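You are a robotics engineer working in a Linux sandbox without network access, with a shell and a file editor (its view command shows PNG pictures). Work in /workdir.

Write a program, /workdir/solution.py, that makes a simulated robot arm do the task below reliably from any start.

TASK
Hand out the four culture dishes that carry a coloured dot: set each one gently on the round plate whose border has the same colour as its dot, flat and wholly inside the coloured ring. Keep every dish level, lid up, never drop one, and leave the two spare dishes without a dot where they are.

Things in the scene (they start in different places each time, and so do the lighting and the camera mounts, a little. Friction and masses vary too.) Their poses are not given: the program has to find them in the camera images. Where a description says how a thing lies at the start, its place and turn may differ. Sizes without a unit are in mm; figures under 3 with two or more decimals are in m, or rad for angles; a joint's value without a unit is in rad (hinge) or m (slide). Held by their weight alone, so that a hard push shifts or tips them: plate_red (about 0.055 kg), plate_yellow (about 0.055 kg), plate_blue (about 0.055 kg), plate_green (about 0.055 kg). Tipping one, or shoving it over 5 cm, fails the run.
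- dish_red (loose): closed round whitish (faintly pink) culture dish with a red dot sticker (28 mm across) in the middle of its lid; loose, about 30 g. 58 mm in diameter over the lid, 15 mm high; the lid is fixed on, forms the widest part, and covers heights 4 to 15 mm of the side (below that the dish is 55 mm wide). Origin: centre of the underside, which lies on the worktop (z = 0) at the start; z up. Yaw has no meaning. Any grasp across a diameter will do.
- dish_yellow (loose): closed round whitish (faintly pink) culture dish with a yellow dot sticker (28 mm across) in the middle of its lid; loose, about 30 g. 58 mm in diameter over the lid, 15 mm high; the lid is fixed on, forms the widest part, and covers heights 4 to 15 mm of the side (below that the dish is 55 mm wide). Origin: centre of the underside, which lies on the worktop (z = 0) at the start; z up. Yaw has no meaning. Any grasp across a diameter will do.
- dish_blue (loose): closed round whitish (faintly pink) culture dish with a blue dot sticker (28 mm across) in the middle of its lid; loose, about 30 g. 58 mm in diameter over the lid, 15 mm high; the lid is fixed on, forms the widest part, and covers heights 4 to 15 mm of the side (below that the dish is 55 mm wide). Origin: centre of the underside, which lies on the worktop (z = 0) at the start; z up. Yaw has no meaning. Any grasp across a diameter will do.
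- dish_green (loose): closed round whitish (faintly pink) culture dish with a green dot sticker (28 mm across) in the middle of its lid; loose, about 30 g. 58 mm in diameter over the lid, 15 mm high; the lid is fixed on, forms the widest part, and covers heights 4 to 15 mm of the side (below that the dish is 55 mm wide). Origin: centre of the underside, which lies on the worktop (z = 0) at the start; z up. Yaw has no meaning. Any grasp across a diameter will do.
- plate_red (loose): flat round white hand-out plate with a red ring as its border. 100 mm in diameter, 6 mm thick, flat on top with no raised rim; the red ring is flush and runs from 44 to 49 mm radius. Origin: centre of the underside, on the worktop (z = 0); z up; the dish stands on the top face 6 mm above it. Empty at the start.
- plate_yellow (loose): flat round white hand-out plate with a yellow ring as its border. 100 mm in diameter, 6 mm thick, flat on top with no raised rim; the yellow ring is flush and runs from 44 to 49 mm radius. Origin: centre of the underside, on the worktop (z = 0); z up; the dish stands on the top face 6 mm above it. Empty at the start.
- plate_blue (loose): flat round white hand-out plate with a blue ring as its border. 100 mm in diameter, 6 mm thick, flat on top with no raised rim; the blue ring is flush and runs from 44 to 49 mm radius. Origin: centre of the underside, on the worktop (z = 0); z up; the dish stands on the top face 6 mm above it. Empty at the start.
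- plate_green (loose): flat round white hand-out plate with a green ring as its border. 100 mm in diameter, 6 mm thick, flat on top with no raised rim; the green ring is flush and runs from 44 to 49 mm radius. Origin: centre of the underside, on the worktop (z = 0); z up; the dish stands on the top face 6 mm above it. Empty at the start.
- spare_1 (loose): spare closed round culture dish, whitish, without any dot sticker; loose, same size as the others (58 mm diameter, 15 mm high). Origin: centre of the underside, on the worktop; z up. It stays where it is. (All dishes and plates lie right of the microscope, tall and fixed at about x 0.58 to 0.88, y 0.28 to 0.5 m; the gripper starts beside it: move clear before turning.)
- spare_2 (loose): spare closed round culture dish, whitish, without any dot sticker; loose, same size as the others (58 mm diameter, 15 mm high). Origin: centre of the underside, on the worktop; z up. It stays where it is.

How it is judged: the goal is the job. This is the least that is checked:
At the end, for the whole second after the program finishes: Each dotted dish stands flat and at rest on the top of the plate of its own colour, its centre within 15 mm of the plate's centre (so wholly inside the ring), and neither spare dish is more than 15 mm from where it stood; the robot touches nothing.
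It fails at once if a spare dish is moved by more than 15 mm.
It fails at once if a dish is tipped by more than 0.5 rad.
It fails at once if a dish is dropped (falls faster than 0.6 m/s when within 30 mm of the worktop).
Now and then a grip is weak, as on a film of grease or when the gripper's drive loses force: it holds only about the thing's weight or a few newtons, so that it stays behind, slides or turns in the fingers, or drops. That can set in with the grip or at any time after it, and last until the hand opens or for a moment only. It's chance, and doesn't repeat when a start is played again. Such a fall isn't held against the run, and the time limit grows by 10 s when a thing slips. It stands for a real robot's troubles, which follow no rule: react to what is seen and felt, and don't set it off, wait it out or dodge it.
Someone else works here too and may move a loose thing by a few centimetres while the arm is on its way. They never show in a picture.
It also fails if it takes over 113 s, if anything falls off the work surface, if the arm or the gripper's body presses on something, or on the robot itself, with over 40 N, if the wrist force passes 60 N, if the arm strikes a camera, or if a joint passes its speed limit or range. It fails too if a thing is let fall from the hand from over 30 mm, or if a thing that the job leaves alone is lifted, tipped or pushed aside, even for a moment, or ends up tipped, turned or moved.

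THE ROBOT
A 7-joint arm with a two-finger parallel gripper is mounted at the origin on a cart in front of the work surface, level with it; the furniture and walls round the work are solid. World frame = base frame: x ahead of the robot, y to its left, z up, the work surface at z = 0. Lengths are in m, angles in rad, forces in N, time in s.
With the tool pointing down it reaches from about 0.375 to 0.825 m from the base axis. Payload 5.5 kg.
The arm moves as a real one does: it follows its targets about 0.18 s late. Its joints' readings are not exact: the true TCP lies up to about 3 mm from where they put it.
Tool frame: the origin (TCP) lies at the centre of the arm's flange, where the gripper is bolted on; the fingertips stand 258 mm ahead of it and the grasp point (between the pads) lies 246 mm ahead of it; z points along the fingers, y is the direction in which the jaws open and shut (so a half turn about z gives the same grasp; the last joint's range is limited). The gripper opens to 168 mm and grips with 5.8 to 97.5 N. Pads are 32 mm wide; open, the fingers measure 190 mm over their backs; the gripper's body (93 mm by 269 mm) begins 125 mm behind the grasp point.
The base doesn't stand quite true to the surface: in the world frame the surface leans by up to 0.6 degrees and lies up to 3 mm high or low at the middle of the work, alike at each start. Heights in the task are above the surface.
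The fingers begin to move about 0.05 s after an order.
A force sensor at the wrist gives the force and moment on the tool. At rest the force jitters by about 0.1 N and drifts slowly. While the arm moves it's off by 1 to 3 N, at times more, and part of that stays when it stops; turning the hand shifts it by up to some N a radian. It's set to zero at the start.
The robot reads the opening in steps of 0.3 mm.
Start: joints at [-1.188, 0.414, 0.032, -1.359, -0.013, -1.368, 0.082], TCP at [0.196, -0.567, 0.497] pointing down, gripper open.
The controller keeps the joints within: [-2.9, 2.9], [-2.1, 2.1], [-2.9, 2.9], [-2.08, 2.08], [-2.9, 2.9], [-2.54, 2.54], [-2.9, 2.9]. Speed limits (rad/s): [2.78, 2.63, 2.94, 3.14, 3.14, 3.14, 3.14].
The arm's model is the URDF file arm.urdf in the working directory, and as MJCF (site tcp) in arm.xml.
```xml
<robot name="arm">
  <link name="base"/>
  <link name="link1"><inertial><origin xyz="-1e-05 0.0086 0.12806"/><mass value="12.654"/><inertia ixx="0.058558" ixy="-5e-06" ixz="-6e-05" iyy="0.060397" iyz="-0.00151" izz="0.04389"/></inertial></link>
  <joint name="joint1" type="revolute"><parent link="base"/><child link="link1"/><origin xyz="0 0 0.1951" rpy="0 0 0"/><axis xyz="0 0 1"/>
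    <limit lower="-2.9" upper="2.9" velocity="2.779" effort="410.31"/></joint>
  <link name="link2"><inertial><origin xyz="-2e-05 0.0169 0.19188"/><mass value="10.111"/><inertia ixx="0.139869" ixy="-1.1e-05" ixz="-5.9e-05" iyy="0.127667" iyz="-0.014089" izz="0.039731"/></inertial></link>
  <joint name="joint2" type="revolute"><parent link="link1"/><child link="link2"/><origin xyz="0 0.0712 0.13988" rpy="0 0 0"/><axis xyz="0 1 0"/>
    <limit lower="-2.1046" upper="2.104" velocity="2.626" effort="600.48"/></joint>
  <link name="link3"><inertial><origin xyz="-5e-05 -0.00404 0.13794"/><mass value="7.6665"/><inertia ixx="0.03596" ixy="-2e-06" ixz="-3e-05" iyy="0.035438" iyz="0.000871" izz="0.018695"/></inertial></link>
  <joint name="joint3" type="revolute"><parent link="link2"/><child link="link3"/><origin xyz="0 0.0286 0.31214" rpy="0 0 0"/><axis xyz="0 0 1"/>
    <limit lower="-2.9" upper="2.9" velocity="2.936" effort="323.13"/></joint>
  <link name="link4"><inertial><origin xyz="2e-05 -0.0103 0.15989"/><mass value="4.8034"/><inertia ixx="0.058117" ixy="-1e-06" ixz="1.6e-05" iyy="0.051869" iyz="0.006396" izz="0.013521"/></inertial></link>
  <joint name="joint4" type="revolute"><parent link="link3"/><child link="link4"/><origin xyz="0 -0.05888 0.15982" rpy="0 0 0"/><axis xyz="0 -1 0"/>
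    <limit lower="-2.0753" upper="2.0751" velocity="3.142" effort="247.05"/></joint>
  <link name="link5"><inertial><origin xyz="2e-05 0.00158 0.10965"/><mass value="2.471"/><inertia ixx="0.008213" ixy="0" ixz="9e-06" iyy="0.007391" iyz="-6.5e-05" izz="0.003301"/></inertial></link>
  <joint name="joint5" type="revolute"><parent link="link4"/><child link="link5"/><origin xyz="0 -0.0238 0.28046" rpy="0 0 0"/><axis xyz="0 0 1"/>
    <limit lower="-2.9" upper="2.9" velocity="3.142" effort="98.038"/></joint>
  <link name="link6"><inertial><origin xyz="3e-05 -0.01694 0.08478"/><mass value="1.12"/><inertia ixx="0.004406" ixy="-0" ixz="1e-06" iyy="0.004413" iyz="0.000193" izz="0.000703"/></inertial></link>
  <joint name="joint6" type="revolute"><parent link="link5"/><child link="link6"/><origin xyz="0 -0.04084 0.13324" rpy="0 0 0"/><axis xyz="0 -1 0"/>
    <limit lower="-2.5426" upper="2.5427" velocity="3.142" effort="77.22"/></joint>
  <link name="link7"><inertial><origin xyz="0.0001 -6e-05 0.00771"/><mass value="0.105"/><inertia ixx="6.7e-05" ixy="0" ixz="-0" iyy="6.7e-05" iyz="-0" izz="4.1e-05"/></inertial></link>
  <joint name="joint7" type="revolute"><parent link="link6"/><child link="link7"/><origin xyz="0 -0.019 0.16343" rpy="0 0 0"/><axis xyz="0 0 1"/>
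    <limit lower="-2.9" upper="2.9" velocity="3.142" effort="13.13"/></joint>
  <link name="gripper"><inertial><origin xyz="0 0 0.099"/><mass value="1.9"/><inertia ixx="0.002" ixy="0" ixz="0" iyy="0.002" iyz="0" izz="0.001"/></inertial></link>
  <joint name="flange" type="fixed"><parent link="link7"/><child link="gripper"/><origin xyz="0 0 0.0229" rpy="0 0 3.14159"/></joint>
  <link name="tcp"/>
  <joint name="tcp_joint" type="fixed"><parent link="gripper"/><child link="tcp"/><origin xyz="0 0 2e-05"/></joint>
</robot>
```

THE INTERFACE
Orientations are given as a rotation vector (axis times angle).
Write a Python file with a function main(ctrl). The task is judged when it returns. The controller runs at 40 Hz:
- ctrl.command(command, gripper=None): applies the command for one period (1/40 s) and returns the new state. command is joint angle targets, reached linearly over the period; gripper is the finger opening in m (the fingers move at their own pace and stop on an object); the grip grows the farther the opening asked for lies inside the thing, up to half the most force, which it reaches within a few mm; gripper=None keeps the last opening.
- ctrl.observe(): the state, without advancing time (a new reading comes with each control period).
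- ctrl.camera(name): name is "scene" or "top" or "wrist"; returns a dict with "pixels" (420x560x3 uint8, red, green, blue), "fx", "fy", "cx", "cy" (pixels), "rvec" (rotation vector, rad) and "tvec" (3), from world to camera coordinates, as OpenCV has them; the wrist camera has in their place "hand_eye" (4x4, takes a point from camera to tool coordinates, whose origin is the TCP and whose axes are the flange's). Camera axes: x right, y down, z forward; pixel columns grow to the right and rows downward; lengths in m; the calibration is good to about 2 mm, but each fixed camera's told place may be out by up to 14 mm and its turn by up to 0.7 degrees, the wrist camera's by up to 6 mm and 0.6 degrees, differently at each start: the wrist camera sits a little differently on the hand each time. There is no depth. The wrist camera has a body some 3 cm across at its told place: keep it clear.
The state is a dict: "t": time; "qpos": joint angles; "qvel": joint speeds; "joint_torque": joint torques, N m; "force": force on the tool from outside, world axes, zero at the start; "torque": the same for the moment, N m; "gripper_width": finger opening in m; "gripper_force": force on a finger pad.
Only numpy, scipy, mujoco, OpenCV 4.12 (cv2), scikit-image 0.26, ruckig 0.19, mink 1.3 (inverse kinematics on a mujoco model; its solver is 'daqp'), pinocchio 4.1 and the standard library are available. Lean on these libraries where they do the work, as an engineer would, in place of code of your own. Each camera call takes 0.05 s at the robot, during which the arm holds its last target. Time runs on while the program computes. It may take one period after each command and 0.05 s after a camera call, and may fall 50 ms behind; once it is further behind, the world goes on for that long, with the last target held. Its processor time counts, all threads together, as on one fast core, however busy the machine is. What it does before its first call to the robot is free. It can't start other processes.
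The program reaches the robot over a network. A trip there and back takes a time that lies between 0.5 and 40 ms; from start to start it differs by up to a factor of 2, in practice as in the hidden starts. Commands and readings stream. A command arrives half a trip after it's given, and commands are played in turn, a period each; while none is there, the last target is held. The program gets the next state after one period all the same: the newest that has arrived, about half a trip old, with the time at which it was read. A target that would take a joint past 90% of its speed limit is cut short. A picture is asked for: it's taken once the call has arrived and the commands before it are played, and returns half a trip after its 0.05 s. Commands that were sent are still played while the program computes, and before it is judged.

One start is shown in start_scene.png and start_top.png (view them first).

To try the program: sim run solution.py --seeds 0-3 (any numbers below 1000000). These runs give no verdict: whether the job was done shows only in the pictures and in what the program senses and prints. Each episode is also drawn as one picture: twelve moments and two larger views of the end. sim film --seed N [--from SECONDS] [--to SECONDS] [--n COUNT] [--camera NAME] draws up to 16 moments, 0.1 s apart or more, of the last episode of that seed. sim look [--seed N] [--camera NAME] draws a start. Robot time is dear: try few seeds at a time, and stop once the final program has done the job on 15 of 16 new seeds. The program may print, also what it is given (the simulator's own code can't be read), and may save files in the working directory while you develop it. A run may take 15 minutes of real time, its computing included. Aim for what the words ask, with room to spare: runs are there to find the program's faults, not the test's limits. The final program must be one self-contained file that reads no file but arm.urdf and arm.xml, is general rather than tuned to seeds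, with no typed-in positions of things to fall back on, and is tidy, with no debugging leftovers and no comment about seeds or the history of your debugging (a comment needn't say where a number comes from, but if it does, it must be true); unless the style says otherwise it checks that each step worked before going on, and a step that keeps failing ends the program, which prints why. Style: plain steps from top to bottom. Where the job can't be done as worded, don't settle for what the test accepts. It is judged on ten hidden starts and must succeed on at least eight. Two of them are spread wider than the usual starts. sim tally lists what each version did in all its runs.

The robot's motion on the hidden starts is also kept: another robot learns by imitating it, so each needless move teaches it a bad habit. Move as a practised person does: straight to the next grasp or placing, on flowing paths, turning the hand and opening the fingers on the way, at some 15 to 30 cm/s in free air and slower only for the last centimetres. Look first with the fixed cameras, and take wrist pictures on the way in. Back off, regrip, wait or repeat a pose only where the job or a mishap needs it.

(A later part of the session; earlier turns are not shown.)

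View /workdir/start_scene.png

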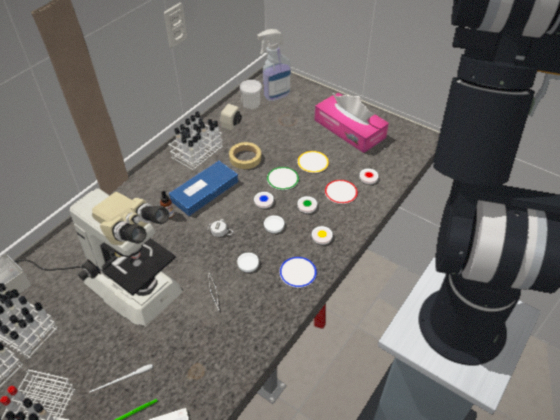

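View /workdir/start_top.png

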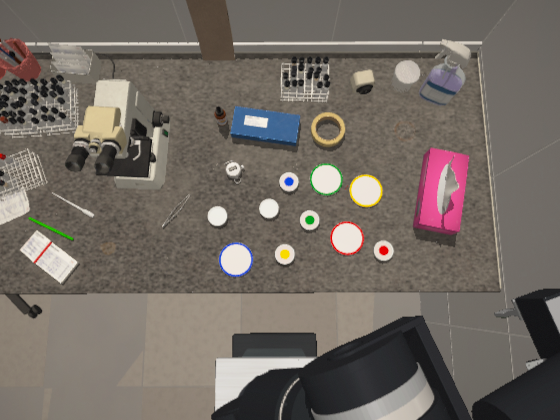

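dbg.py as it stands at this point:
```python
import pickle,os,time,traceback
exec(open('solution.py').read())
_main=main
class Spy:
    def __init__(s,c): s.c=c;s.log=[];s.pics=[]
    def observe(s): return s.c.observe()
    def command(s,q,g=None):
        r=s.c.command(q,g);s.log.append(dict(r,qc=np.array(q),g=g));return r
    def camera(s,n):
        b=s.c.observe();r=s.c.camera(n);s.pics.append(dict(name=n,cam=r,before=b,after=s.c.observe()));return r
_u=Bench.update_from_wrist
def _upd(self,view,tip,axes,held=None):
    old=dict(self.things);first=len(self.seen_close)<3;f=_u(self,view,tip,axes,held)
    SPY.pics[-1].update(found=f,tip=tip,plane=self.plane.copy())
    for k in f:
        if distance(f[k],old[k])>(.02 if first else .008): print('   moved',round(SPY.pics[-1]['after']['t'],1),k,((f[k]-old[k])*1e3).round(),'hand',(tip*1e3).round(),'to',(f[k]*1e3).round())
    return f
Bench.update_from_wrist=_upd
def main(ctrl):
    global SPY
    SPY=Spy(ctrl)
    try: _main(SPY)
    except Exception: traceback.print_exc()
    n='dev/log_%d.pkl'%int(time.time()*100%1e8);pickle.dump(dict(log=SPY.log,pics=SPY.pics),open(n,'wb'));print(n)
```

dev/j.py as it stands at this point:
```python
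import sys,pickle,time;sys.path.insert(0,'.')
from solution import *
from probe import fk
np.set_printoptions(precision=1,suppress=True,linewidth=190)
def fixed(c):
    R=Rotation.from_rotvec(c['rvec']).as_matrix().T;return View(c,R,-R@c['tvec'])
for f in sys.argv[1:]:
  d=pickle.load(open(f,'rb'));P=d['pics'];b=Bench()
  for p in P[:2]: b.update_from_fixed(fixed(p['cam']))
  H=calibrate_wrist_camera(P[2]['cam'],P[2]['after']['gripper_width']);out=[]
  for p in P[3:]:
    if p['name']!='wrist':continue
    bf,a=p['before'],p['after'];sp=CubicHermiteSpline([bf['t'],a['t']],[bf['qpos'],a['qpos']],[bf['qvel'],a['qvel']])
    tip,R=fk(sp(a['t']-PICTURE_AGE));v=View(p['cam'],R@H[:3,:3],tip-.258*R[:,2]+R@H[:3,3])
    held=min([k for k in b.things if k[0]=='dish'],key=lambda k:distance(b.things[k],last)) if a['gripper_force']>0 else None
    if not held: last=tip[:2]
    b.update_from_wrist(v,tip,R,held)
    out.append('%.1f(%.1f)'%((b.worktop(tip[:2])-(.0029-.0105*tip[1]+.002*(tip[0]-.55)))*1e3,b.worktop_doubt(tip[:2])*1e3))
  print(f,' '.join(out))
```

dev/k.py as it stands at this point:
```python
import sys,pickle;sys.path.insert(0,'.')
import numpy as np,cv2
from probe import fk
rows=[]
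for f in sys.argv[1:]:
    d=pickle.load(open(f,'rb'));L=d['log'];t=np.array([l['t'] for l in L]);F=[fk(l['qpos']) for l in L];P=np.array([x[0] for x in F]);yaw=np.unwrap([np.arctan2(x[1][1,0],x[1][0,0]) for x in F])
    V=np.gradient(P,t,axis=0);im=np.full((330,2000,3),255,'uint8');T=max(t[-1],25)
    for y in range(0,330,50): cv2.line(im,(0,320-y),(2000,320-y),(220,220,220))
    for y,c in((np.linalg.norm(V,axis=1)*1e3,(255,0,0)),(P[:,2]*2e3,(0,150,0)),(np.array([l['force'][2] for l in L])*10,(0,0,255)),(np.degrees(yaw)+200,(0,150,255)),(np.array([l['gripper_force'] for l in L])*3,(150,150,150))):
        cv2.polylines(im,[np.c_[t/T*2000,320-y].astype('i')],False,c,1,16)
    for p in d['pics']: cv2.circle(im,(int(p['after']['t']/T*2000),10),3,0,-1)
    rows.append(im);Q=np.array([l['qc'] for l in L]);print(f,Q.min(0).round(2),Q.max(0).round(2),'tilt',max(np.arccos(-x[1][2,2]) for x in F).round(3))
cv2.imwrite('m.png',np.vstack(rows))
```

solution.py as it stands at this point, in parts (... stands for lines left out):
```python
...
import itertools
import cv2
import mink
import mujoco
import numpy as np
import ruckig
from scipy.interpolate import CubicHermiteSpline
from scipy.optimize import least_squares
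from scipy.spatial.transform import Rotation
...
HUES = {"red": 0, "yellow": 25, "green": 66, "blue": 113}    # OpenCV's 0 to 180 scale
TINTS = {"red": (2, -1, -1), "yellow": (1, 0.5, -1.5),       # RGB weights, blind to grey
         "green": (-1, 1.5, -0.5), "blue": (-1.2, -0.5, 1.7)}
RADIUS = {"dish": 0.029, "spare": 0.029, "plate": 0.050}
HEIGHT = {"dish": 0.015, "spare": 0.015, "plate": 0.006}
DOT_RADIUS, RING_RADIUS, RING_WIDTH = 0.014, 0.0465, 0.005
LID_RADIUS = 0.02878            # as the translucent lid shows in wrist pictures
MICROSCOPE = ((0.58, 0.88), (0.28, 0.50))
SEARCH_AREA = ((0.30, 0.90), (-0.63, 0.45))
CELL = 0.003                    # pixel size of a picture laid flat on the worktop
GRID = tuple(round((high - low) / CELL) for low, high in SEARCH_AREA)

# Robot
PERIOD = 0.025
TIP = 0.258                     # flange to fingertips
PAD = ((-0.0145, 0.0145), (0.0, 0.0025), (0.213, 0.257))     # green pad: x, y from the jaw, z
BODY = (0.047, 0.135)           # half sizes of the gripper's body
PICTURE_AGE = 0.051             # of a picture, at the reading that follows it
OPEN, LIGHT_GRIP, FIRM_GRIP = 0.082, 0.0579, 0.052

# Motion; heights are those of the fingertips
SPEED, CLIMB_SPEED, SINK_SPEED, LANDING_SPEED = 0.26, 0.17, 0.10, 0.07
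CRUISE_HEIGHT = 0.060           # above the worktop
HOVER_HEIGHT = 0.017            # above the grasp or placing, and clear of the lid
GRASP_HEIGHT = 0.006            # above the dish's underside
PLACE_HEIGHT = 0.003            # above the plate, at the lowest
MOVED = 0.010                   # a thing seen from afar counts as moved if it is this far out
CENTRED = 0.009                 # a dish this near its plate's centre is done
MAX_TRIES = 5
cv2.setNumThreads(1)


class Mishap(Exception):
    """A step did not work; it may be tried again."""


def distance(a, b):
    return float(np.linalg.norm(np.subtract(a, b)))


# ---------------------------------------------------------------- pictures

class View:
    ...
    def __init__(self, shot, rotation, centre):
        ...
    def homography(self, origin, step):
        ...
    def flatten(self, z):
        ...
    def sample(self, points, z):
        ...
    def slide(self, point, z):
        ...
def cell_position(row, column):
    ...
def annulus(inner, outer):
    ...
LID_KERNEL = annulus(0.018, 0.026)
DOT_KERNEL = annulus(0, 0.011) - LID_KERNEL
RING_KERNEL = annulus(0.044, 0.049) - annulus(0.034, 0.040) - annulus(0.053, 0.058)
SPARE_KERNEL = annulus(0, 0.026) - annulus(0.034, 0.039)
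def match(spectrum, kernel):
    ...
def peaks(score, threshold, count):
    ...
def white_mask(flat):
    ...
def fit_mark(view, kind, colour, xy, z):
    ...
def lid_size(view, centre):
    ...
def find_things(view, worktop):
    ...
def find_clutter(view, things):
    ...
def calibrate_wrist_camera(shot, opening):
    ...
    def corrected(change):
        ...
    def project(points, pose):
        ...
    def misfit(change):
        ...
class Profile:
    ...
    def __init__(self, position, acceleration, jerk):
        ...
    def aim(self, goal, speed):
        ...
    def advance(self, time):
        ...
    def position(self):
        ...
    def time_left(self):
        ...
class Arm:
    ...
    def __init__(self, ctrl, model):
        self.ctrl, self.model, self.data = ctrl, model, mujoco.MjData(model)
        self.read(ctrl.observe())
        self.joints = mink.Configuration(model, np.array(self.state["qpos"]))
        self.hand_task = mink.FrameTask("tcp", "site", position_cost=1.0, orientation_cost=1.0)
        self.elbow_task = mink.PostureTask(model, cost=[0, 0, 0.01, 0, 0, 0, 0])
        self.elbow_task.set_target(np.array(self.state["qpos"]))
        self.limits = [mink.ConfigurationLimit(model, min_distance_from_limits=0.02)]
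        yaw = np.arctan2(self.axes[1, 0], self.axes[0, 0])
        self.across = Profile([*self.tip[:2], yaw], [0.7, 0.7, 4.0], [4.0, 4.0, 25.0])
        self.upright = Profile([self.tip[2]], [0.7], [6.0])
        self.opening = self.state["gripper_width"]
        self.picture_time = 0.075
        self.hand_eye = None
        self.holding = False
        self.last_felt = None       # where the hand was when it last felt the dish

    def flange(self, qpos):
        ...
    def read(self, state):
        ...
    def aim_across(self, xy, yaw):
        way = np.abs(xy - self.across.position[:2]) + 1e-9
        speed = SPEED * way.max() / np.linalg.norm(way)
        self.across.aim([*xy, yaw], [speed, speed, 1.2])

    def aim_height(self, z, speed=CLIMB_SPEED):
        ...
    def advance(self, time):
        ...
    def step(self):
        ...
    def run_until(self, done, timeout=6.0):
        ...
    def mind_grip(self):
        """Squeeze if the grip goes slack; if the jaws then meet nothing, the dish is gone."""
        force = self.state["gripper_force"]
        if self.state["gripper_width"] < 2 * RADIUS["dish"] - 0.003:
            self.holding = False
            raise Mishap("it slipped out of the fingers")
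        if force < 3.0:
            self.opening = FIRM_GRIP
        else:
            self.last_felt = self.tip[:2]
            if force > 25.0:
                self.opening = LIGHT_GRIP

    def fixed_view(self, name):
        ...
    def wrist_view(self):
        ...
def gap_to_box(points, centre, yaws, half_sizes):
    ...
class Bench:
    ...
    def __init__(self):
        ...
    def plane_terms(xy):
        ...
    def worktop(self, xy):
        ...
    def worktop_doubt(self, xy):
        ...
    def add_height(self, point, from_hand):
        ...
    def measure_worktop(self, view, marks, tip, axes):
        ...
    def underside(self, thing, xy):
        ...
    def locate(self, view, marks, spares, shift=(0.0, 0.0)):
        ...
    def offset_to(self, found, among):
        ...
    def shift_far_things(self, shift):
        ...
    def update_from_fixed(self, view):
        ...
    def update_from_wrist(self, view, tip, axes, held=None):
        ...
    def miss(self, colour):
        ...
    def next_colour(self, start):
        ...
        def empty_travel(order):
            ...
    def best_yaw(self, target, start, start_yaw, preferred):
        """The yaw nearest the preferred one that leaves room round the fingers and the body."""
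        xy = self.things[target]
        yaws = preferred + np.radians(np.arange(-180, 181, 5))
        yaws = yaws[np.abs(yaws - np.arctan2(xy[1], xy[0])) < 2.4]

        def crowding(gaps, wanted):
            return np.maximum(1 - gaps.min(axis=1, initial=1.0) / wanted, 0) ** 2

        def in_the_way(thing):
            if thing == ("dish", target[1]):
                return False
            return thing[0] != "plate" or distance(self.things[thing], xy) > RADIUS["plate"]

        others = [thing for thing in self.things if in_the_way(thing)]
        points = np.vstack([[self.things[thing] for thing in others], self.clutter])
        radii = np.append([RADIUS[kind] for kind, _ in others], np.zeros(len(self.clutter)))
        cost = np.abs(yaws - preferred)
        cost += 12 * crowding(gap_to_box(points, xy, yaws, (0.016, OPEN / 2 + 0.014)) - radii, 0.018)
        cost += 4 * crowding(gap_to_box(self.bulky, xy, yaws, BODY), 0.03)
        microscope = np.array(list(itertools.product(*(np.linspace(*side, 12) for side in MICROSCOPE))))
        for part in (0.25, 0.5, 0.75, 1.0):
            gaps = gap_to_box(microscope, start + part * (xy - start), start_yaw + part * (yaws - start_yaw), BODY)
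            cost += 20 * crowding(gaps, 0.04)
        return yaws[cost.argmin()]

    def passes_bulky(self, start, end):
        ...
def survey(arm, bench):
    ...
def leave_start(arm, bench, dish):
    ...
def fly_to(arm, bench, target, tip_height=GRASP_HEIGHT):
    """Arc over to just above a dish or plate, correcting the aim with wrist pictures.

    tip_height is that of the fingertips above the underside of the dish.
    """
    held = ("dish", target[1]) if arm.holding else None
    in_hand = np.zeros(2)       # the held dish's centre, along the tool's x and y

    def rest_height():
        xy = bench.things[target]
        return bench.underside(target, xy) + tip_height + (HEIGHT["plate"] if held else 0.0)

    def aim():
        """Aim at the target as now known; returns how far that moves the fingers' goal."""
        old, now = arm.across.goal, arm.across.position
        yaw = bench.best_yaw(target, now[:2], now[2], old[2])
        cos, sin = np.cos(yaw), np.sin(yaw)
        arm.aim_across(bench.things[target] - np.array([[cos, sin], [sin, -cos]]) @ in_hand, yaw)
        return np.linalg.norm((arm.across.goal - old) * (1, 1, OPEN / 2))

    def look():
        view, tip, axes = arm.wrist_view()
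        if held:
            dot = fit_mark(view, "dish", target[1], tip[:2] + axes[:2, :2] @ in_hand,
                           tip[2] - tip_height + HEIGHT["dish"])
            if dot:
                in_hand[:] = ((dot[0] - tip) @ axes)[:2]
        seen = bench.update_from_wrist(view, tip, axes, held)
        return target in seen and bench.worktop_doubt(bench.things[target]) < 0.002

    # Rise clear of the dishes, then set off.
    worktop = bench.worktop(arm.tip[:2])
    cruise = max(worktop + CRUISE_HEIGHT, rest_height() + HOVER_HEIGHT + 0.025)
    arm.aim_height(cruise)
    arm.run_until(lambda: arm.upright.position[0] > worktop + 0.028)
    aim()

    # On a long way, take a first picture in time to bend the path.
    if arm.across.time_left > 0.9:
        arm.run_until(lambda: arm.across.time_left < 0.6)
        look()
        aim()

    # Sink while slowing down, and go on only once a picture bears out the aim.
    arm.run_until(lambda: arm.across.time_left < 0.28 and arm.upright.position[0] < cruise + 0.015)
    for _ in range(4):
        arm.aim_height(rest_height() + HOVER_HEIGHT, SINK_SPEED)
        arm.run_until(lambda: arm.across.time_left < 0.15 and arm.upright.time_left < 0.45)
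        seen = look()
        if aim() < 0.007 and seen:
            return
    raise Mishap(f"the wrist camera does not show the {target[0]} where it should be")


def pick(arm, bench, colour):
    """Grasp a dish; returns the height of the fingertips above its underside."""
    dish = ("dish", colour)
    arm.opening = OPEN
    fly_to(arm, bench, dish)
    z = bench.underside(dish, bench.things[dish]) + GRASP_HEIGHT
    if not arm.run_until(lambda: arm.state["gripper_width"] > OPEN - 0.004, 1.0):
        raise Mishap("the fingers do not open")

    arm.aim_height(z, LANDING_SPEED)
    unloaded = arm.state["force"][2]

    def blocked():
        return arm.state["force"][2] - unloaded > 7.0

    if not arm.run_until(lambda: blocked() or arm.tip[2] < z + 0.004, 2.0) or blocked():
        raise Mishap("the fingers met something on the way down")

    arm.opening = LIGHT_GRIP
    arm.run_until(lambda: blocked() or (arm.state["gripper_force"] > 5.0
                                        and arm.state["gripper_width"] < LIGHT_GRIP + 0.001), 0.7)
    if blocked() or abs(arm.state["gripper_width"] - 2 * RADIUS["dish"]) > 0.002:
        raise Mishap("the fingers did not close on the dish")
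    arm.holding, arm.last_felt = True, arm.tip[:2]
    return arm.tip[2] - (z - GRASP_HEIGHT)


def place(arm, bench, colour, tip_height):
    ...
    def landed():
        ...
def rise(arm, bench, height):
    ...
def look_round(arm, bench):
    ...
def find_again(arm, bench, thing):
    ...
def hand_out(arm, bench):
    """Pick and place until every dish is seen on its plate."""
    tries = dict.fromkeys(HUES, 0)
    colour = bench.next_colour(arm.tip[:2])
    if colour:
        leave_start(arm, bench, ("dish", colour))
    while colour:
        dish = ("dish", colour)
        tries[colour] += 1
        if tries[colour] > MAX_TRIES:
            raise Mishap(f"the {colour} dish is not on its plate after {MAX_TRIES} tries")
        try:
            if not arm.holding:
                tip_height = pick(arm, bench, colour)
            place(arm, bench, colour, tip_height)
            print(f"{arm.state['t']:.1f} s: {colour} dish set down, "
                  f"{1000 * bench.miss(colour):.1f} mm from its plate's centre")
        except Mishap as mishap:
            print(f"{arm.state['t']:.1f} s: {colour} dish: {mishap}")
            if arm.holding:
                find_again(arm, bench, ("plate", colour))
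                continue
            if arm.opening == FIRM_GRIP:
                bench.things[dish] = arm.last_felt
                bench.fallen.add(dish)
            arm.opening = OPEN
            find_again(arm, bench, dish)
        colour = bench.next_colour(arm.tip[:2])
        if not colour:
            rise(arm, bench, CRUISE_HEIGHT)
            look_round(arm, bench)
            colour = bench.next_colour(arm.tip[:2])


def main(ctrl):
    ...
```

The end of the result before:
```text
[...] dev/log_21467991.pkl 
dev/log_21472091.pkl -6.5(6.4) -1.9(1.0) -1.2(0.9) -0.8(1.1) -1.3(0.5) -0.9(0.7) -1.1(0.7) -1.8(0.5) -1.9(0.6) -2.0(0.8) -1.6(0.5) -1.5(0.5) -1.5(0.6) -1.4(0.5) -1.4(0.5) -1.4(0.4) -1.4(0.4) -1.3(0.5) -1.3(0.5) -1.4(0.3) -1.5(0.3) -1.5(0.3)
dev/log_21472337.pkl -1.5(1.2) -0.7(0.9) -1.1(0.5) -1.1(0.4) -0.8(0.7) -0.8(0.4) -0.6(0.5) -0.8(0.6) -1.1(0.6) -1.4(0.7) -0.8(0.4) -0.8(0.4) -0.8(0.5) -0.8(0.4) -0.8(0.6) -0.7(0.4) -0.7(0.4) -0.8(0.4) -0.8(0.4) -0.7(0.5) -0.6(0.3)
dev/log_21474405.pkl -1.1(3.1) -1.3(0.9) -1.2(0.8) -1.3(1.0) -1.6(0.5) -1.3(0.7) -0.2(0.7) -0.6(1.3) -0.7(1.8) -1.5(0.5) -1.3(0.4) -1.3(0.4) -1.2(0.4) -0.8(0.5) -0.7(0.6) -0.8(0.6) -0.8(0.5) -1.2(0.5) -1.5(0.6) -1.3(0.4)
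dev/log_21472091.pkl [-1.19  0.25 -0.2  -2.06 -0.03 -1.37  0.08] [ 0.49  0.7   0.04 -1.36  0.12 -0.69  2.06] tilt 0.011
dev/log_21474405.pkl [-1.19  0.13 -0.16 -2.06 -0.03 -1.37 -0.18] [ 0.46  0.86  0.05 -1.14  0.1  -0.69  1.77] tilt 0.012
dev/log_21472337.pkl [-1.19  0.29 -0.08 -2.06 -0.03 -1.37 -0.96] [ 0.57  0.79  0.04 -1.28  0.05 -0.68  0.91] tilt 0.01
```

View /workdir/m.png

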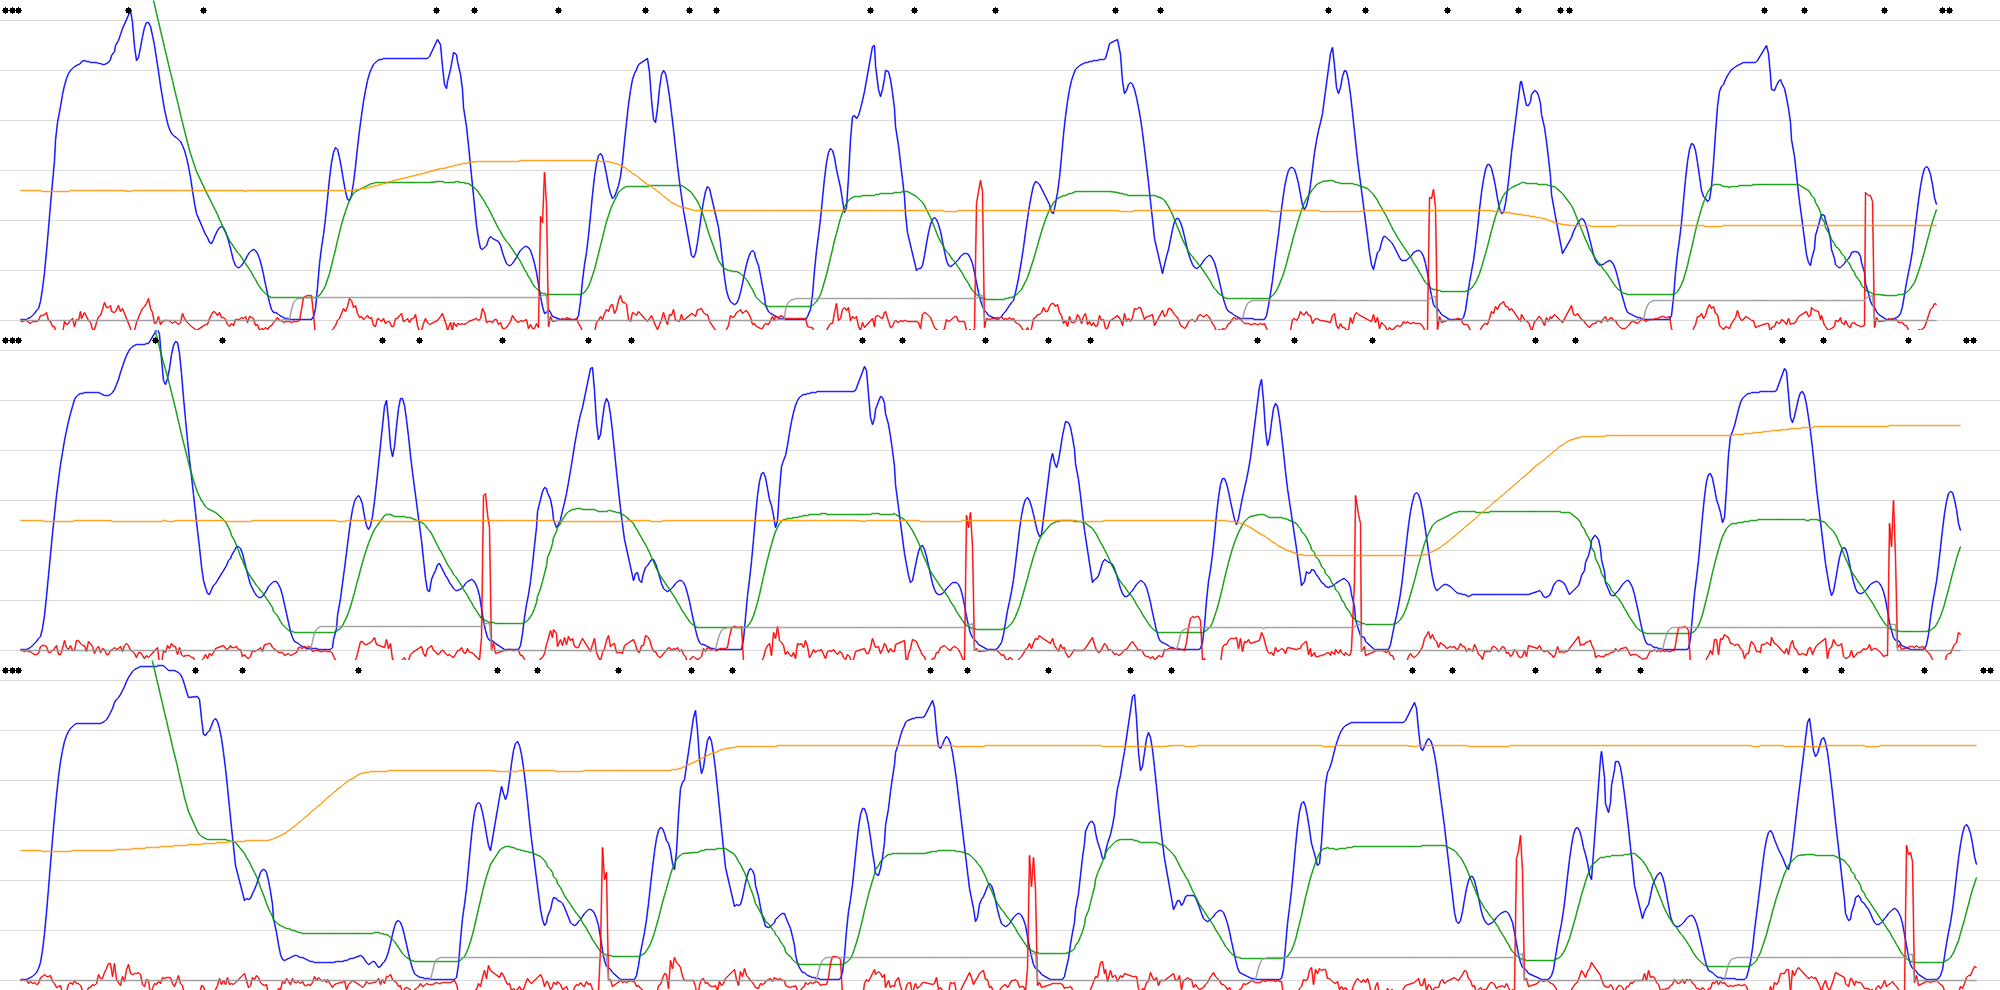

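```bash
cd /workdir; cat > dev/l.py <<'E'
import sys;sys.path.insert(0,'.')
from solution import *
np.set_printoptions(precision=3,suppress=True)
class C:
    q=np.array([-1.188, 0.414, 0.032, -1.359, -0.013, -1.368, 0.082]);t=0;vm=0
    def observe(s):return dict(qpos=s.q,t=s.t,gripper_width=.1)
    def command(s,q,g): s.vm=np.maximum(s.vm,abs(q-s.q)*40);s.q=q.copy();s.t+=.025;return s.observe()
c=C();a=Arm(c,mujoco.MjModel.from_xml_path('arm.xml'))
for p in [(.45,-.2,.06),(.43,0,.06),(.43,0,.006),(.41,0,.006),(.39,0,.006),(.375,0,.006),(.36,0,.006),(.36,0,.06),(.37,.2,.06),(.37,-.2,.06),(.6,0,.06),(.78,-.2,.06),(.8,-.25,.06),(.8,-.25,.18)]:
    c.vm=0;a.aim_across(np.array(p[:2]),-1.);a.aim_height(p[2]);a.run_until(lambda:a.across.time_left==0==a.upright.time_left)
    print(p,(a.tip-p)*1e3,'tilt',np.arccos(-a.axes[2,2]).round(3),c.q,c.vm.max().round(2))
E
python dev/l.py
```

```text
(0.45, -0.2, 0.06) [-0. -0. -0.] tilt 0.0 [-0.357  0.374  0.032 -1.904 -0.015 -0.863  0.683] 0.67
(0.43, 0, 0.06) [0.031 0.001 0.013] tilt 0.0 [ 0.102  0.275 -0.002 -2.055  0.001 -0.811  1.099] 0.66
(0.43, 0, 0.006) [0.151 0.004 0.035] tilt 0.0 [ 0.225  0.413 -0.152 -2.055  0.097 -0.679  1.01 ] 0.45
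(0.41, 0, 0.006) [0.294 0.007 0.056] tilt 0.0 [ 0.37   0.441 -0.323 -2.055  0.218 -0.677  0.904] 0.63
(0.39, 0, 0.006) [0.451 0.009 0.065] tilt 0.0 [ 0.514  0.485 -0.497 -2.055  0.36  -0.685  0.783] 0.64
(0.375, 0, 0.006) [0.589 0.011 0.069] tilt 0.0 [ 0.62   0.533 -0.632 -2.055  0.483 -0.702  0.676] 0.54
(0.36, 0, 0.006) [0.769 0.012 0.078] tilt 0.0 [ 0.722  0.599 -0.774 -2.055  0.628 -0.735  0.549] 0.59
(0.36, 0, 0.06) [0.706 0.014 0.198] tilt 0.0 [ 0.7    0.39  -0.678 -2.055  0.337 -0.805  0.822] 0.86
(0.37, 0.2, 0.06) [0.095 0.054 0.044] tilt 0.0 [ 0.674  0.281 -0.09  -2.055  0.034 -0.807  1.564] 1.01
(0.37, -0.2, 0.06) [ 0.097 -0.05   0.044] tilt 0.0 [-0.317  0.281 -0.09  -2.055  0.034 -0.807  0.573] 1.39
(0.6, 0, 0.06) [-0. -0. -0.] tilt nan [ 0.049  0.56   0.032 -1.599 -0.02  -0.984  1.087] 0.76
(0.78, -0.2, 0.06) [-0.  0. -0.] tilt 0.0 [-0.21   0.998  0.032 -0.777 -0.028 -1.366  0.813] 0.98
(0.8, -0.25, 0.06) [-0.  0. -0.] tilt 0.0 [-0.26   1.112  0.032 -0.548 -0.029 -1.481  0.757] 0.62
(0.8, -0.25, 0.18) [-0.039  0.012 -0.015] tilt 0.0 [-0.253  1.219  0.034 -0.035 -0.034 -1.888  0.749] 0.96
/workdir/dev/l.py:11: RuntimeWarning: invalid value encountered in arccos
  print(p,(a.tip-p)*1e3,'tilt',np.arccos(-a.axes[2,2]).round(3),c.q,c.vm.max().round(2))
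```

```bash
cd /workdir; python - <<'E'
s=open('solution.py').read()
def rep(a,b):
    global s
    assert s.count(a)==1,a
    s=s.replace(a,b)
rep("(0.213, 0.257))   ","(0.212, 0.256))   ")
rep("SPEED, CLIMB_SPEED, SINK_SPEED, LANDING_SPEED = 0.26, 0.17, 0.10, 0.07","SPEED, CLIMB_SPEED, SINK_SPEED, TURN_SPEED = 0.25, 0.16, 0.085, 1.5")
s=s.replace("LANDING_SPEED","SINK_SPEED")
rep("[speed, speed, 1.2]","[speed, speed, TURN_SPEED]")
rep("min_distance_from_limits=0.02","min_distance_from_limits=0.03")
rep("< 2.4]","< 2.5]")
rep("radii, 0.018)","radii, 0.015)")
rep('''            return thing[0] != "plate" or distance(self.things[thing], xy) > RADIUS["plate"]''','''            if thing[0] == "plate":     # unless the fingertips stay above the plates
                return target[0] == "dish" and distance(self.things[thing], xy) > RADIUS["plate"]
            return True''')
rep("        cost = np.abs(yaws - preferred)\n","        cost = np.abs(yaws - preferred)\n")
rep("""    # Rise clear of the dishes, then set off.
    worktop = bench.worktop(arm.tip[:2])
    cruise = max(worktop + CRUISE_HEIGHT, rest_height() + HOVER_HEIGHT + 0.025)
    arm.aim_height(cruise)
    arm.run_until(lambda: arm.upright.position[0] > worktop + 0.028)
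""","""    # Get the hand rising, then set off.
    cruise = max(bench.worktop(arm.tip[:2]) + CRUISE_HEIGHT, rest_height() + HOVER_HEIGHT + 0.025)
    set_off = min(arm.tip[2] + 0.012, cruise - 0.010)
    arm.aim_height(cruise)
    arm.run_until(lambda: arm.upright.position[0] > set_off)
""")
a=s.index("    arm.run_until(lambda: arm.across.time_left < 0.28");b=s.index("    raise Mishap(f\"the wrist camera does not show the {target")
s=s[:a]+'''    for _ in range(4):
        arm.run_until(lambda: arm.across.time_left < 0.36 and arm.upright.position[0] < cruise + 0.015)
        arm.aim_height(rest_height() + HOVER_HEIGHT, SINK_SPEED)
        arm.run_until(lambda: arm.across.time_left < 0.15 and arm.upright.time_left < 0.45)
        seen = look()
        if aim() < 0.007 and seen:
            return
        arm.aim_height(max(arm.upright.position[0] - 0.008, rest_height() + HOVER_HEIGHT), SINK_SPEED)
'''+s[b:]
rep('''def distance(a, b)''','''class Slip(Mishap):
    """The dish is no longer between the fingers."""


def distance(a, b)''')
rep('raise Mishap("it slipped out of the fingers")','raise Slip("the fingers have lost it")')
rep("if arm.opening == FIRM_GRIP:","if isinstance(mishap, Slip):")
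a=s.index("    if not arm.run_until(lambda: blocked() or arm.tip[2]");b=s.index("    return arm.tip[2] - (z - GRASP")
s=s[:a]+'''    def gripping():
        return arm.state["gripper_force"] > 5.0 and arm.state["gripper_width"] < LIGHT_GRIP + 0.0015

    arrived = arm.run_until(lambda: blocked() or arm.tip[2] < z + 0.004, 2.0)
    if arrived and not blocked():
        arm.opening = LIGHT_GRIP
        arm.run_until(lambda: blocked() or gripping(), 0.6)
    if blocked() or not arrived:
        raise Mishap("the fingers met something on the way down")
    if arm.state["gripper_width"] > LIGHT_GRIP + 0.003:
        raise Mishap("the fingers did not close on it")
    arm.holding, arm.last_felt = True, arm.tip[:2]
    arm.run_until(gripping, 0.3)
'''+s[b:]
open('solution.py','w').write(s)
E
mkdir dev/old; mv dev/log_* dev/old; sim run dbg.py --seeds 4-9
```

```text
seed 4: ran (24.67 s, 0.05 s of it while the program computed)
  peaks (forces smoothed over 0.04 s; joint_speed as a share of its limit): {'wrist_N': 13.31, 'joint_speed': 0.4}
  printed:
    6.9 s: blue dish set down, 1.3 mm from its plate's centre
    12.1 s: yellow dish set down, 1.1 mm from its plate's centre
    17.7 s: green dish set down, 1.3 mm from its plate's centre
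    22.4 s: red dish set down, 1.1 mm from its plate's centre
    Done: red 1.1 mm, yellow 1.0 mm, green 1.1 mm, blue 1.1 mm from the plate's centre
    dev/log_21494199.pkl
seed 5: ran (23.22 s)
  peaks (forces smoothed over 0.04 s; joint_speed as a share of its limit): {'wrist_N': 13.05, 'joint_speed': 0.43}
  printed:
    6.0 s: green dish set down, 1.7 mm from its plate's centre
       moved 10.0 ('spare', 0) [-8.  1.] hand [597.  66.  66.] to [549. -57.]
    11.3 s: red dish set down, 0.7 mm from its plate's centre
    15.6 s: blue dish set down, 1.2 mm from its plate's centre
    21.1 s: yellow dish set down, 1.2 mm from its plate's centre
    Done: red 0.6 mm, yellow 1.2 mm, green 1.7 mm, blue 1.2 mm from the plate's centre
    dev/log_21494681.pkl
seed 6: ran (24.12 s)
  peaks (forces smoothed over 0.04 s; joint_speed as a share of its limit): {'wrist_N': 13.64, 'joint_speed': 0.32}
  printed:
    6.8 s: red dish set down, 0.9 mm from its plate's centre
    12.0 s: green dish set down, 2.0 mm from its plate's centre
    16.4 s: yellow dish set down, 1.3 mm from its plate's centre
    22.0 s: blue dish set down, 1.7 mm from its plate's centre
    Done: red 0.8 mm, yellow 1.3 mm, green 2.0 mm, blue 1.7 mm from the plate's centre
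    dev/log_21494391.pkl
seed 7: ran (22.35 s)
  peaks (forces smoothed over 0.04 s; joint_speed as a share of its limit): {'wrist_N': 12.02, 'joint_speed': 0.24}
  printed:
    6.5 s: blue dish set down, 0.5 mm from its plate's centre
    11.1 s: yellow dish set down, 0.7 mm from its plate's centre
    16.0 s: red dish set down, 1.7 mm from its plate's centre
    20.2 s: green dish set down, 1.5 mm from its plate's centre
    Done: red 1.8 mm, yellow 0.6 mm, green 1.5 mm, blue 0.6 mm from the plate's centre
    dev/log_21494767.pkl
seed 8: ran (24.75 s)
  peaks (forces smoothed over 0.04 s; joint_speed as a share of its limit): {'wrist_N': 12.98, 'joint_speed': 0.4}; upsets: ['dish_red was moved 16 mm at 4.4 s']
  printed:
       moved 1.7 ('plate', 'red') [-11.  19.] hand [ 394. -481.  208.] to [ 413. -274.]
       moved 1.7 ('dish', 'red') [-10.  21.] hand [ 394. -481.  208.] to [ 551. -254.]
       moved 1.7 ('dish', 'yellow') [-9. 20.] hand [ 394. -481.  208.] to [ 441. -430.]
       moved 1.7 ('dish', 'green') [-10.  21.] hand [ 394. -481.  208.] to [ 637. -215.]
       moved 5.5 ('dish', 'red') [ 9. 12.] hand [ 557. -201.   71.] to [ 560. -242.]
    6.9 s: yellow dish set down, 1.3 mm from its plate's centre
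    12.0 s: green dish set down, 1.9 mm from its plate's centre
    17.1 s: red dish set down, 1.6 mm from its plate's centre
    22.6 s: blue dish set down, 1.8 mm from its plate's centre
    Done: red 1.6 mm, yellow 1.4 mm, green 1.9 mm, blue 1.8 mm from the plate's centre
    dev/log_21501996.pkl
seed 9: ran (23.9 s)
  peaks (forces smoothed over 0.04 s; joint_speed as a share of its limit): {'wrist_N': 13.86, 'joint_speed': 0.65}; upsets: ['dish_red was moved 22 mm at 2.8 s']
  printed:
       moved 3.8 ('dish', 'red') [-21. -16.] hand [ 596. -290.   61.] to [ 574. -307.]
       moved 6.6 ('dish', 'green') [-9.  1.] hand [ 552. -176.   67.] to [658. -91.]
    7.5 s: red dish set down, 1.3 mm from its plate's centre
       moved 8.3 ('plate', 'green') [-8.  0.] hand [ 538. -162.   63.] to [462. -56.]
       moved 11.2 ('plate', 'blue') [-8.  2.] hand [556. -70.  67.] to [639.  18.]
    12.5 s: blue dish set down, 0.7 mm from its plate's centre
       moved 16.4 ('dish', 'yellow') [-9. -0.] hand [470. -64.  66.] to [524.  73.]
    17.2 s: green dish set down, 0.9 mm from its plate's centre
       moved 18.5 ('plate', 'yellow') [-10.   0.] hand [519.  68.  62.] to [481. 189.]
       moved 20.4 ('spare', 1) [-9. -3.] hand [517. 104.  64.] to [390.  57.]
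    21.7 s: yellow dish set down, 0.7 mm from its plate's centre
    Done: red 1.5 mm, yellow 0.7 mm, green 0.6 mm, blue 0.4 mm from the plate's centre
    dev/log_21502289.pkl
seed 4 drawn, picture: /workdir/pics/film_14_4.png
seed 5 drawn, picture: /workdir/pics/film_14_5.png
seed 6 drawn, picture: /workdir/pics/film_14_6.png
seed 7 drawn, picture: /workdir/pics/film_14_7.png
seed 8 drawn, picture: /workdir/pics/film_14_8.png
seed 9 drawn, picture: /workdir/pics/film_14_9.png
6 run
```

```bash
cd /workdir; python dev/j.py dev/log_*.pkl; python dev/k.py dev/log_21494199.pkl dev/log_21494681.pkl dev/log_21501996.pkl dev/log_21502289.pkl
```

View /workdir/m.png

View /workdir/pics/film_14_8.png

```text
dev/log_21494199.pkl 0.5(1.6) 0.7(0.8) 1.9(1.5) 1.7(1.8) -0.5(0.5) -0.3(0.5) 0.4(0.6) 0.5(0.6) 0.4(0.7) 0.4(0.7) -0.4(0.4) -0.1(0.5) 0.9(0.6) 0.7(0.8) 0.8(0.9) -0.5(0.5) -0.5(0.4) -0.2(0.5) -0.5(0.4) -0.9(0.4) -0.7(0.3)
dev/log_21494391.pkl -7.1(6.5) 0.3(0.8) 0.8(1.0) 0.6(1.2) -0.3(0.5) -0.2(0.8) 0.1(0.7) 0.1(0.6) 0.0(0.6) -0.4(0.4) -0.4(0.4) -0.2(0.4) -0.3(0.3) -0.6(0.4) -0.7(0.4) -0.3(0.4) 0.0(0.6) -0.4(0.4) -0.7(0.4) -0.6(0.3)
dev/log_21494681.pkl -7.0(6.3) 2.1(0.8) 2.0(1.1) 2.0(1.8) -0.6(0.5) -1.0(0.6) -0.2(0.6) 0.7(1.0) 2.4(1.8) 2.7(2.0) 0.3(0.7) 0.0(0.4) 0.1(0.4) 0.6(0.5) 0.7(0.6) 0.9(0.7) 0.4(0.4) 0.4(0.4) 0.5(0.4) 0.5(0.4) 0.7(0.5) 0.4(0.4)
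dev/log_21494767.pkl -0.9(3.6) 0.2(0.8) -0.1(1.0) -0.2(1.3) -0.2(0.5) -0.2(0.4) 0.0(0.5) 0.1(0.5) 0.2(0.8) -0.3(0.5) -0.3(0.4) -0.1(0.4) -0.2(0.5) -0.2(0.9) -0.2(1.0) -0.5(0.6) -0.2(0.5) -0.1(0.5) -0.2(0.7) -0.3(0.4)
dev/log_21501996.pkl -7.6(6.7) 1.3(0.8) 0.7(1.0) 0.5(1.4) -0.3(0.5) -0.2(0.5) 0.8(0.6) -0.4(0.8) -1.0(0.9) -0.5(0.5) 0.4(0.3) 0.8(0.4) 0.9(0.4) 1.1(0.6) 0.3(0.4) 0.2(0.4) 0.2(0.3) -0.5(0.4) -0.8(0.6) -0.3(0.4)
dev/log_21502289.pkl -0.2(0.9) -0.0(0.5) 0.1(0.6) 0.8(1.3) -0.8(0.5) -0.7(0.5) -0.2(0.7) -0.7(0.7) -1.1(1.2) -1.1(1.3) -0.8(0.7) -0.4(0.6) -0.5(0.5) -0.5(0.7) -0.5(0.7) -0.6(0.6) -1.0(0.6) -1.0(0.7) -1.2(0.8) -1.0(0.4)
dev/log_21494199.pkl [-1.19  0.16  0.02 -2.05 -0.03 -1.37  0.08] [ 0.57  0.8   0.04 -1.27 -0.01 -0.71  2.29] tilt 0.01
dev/log_21494681.pkl [-1.19  0.31  0.03 -2.02 -0.04 -1.37 -0.64] [ 0.62  0.82  0.05 -1.23 -0.01 -0.71  1.03] tilt 0.01
dev/log_21501996.pkl [-1.19  0.38  0.02 -1.93 -0.03 -1.37 -0.41] [ 0.4   0.74  0.05 -1.33 -0.01 -0.75  0.56] tilt 0.01
dev/log_21502289.pkl [-1.19  0.33  0.02 -2.01 -0.03 -1.41  0.08] [ 0.43  0.73  0.04 -1.2  -0.01 -0.72  2.06] tilt 0.01
```

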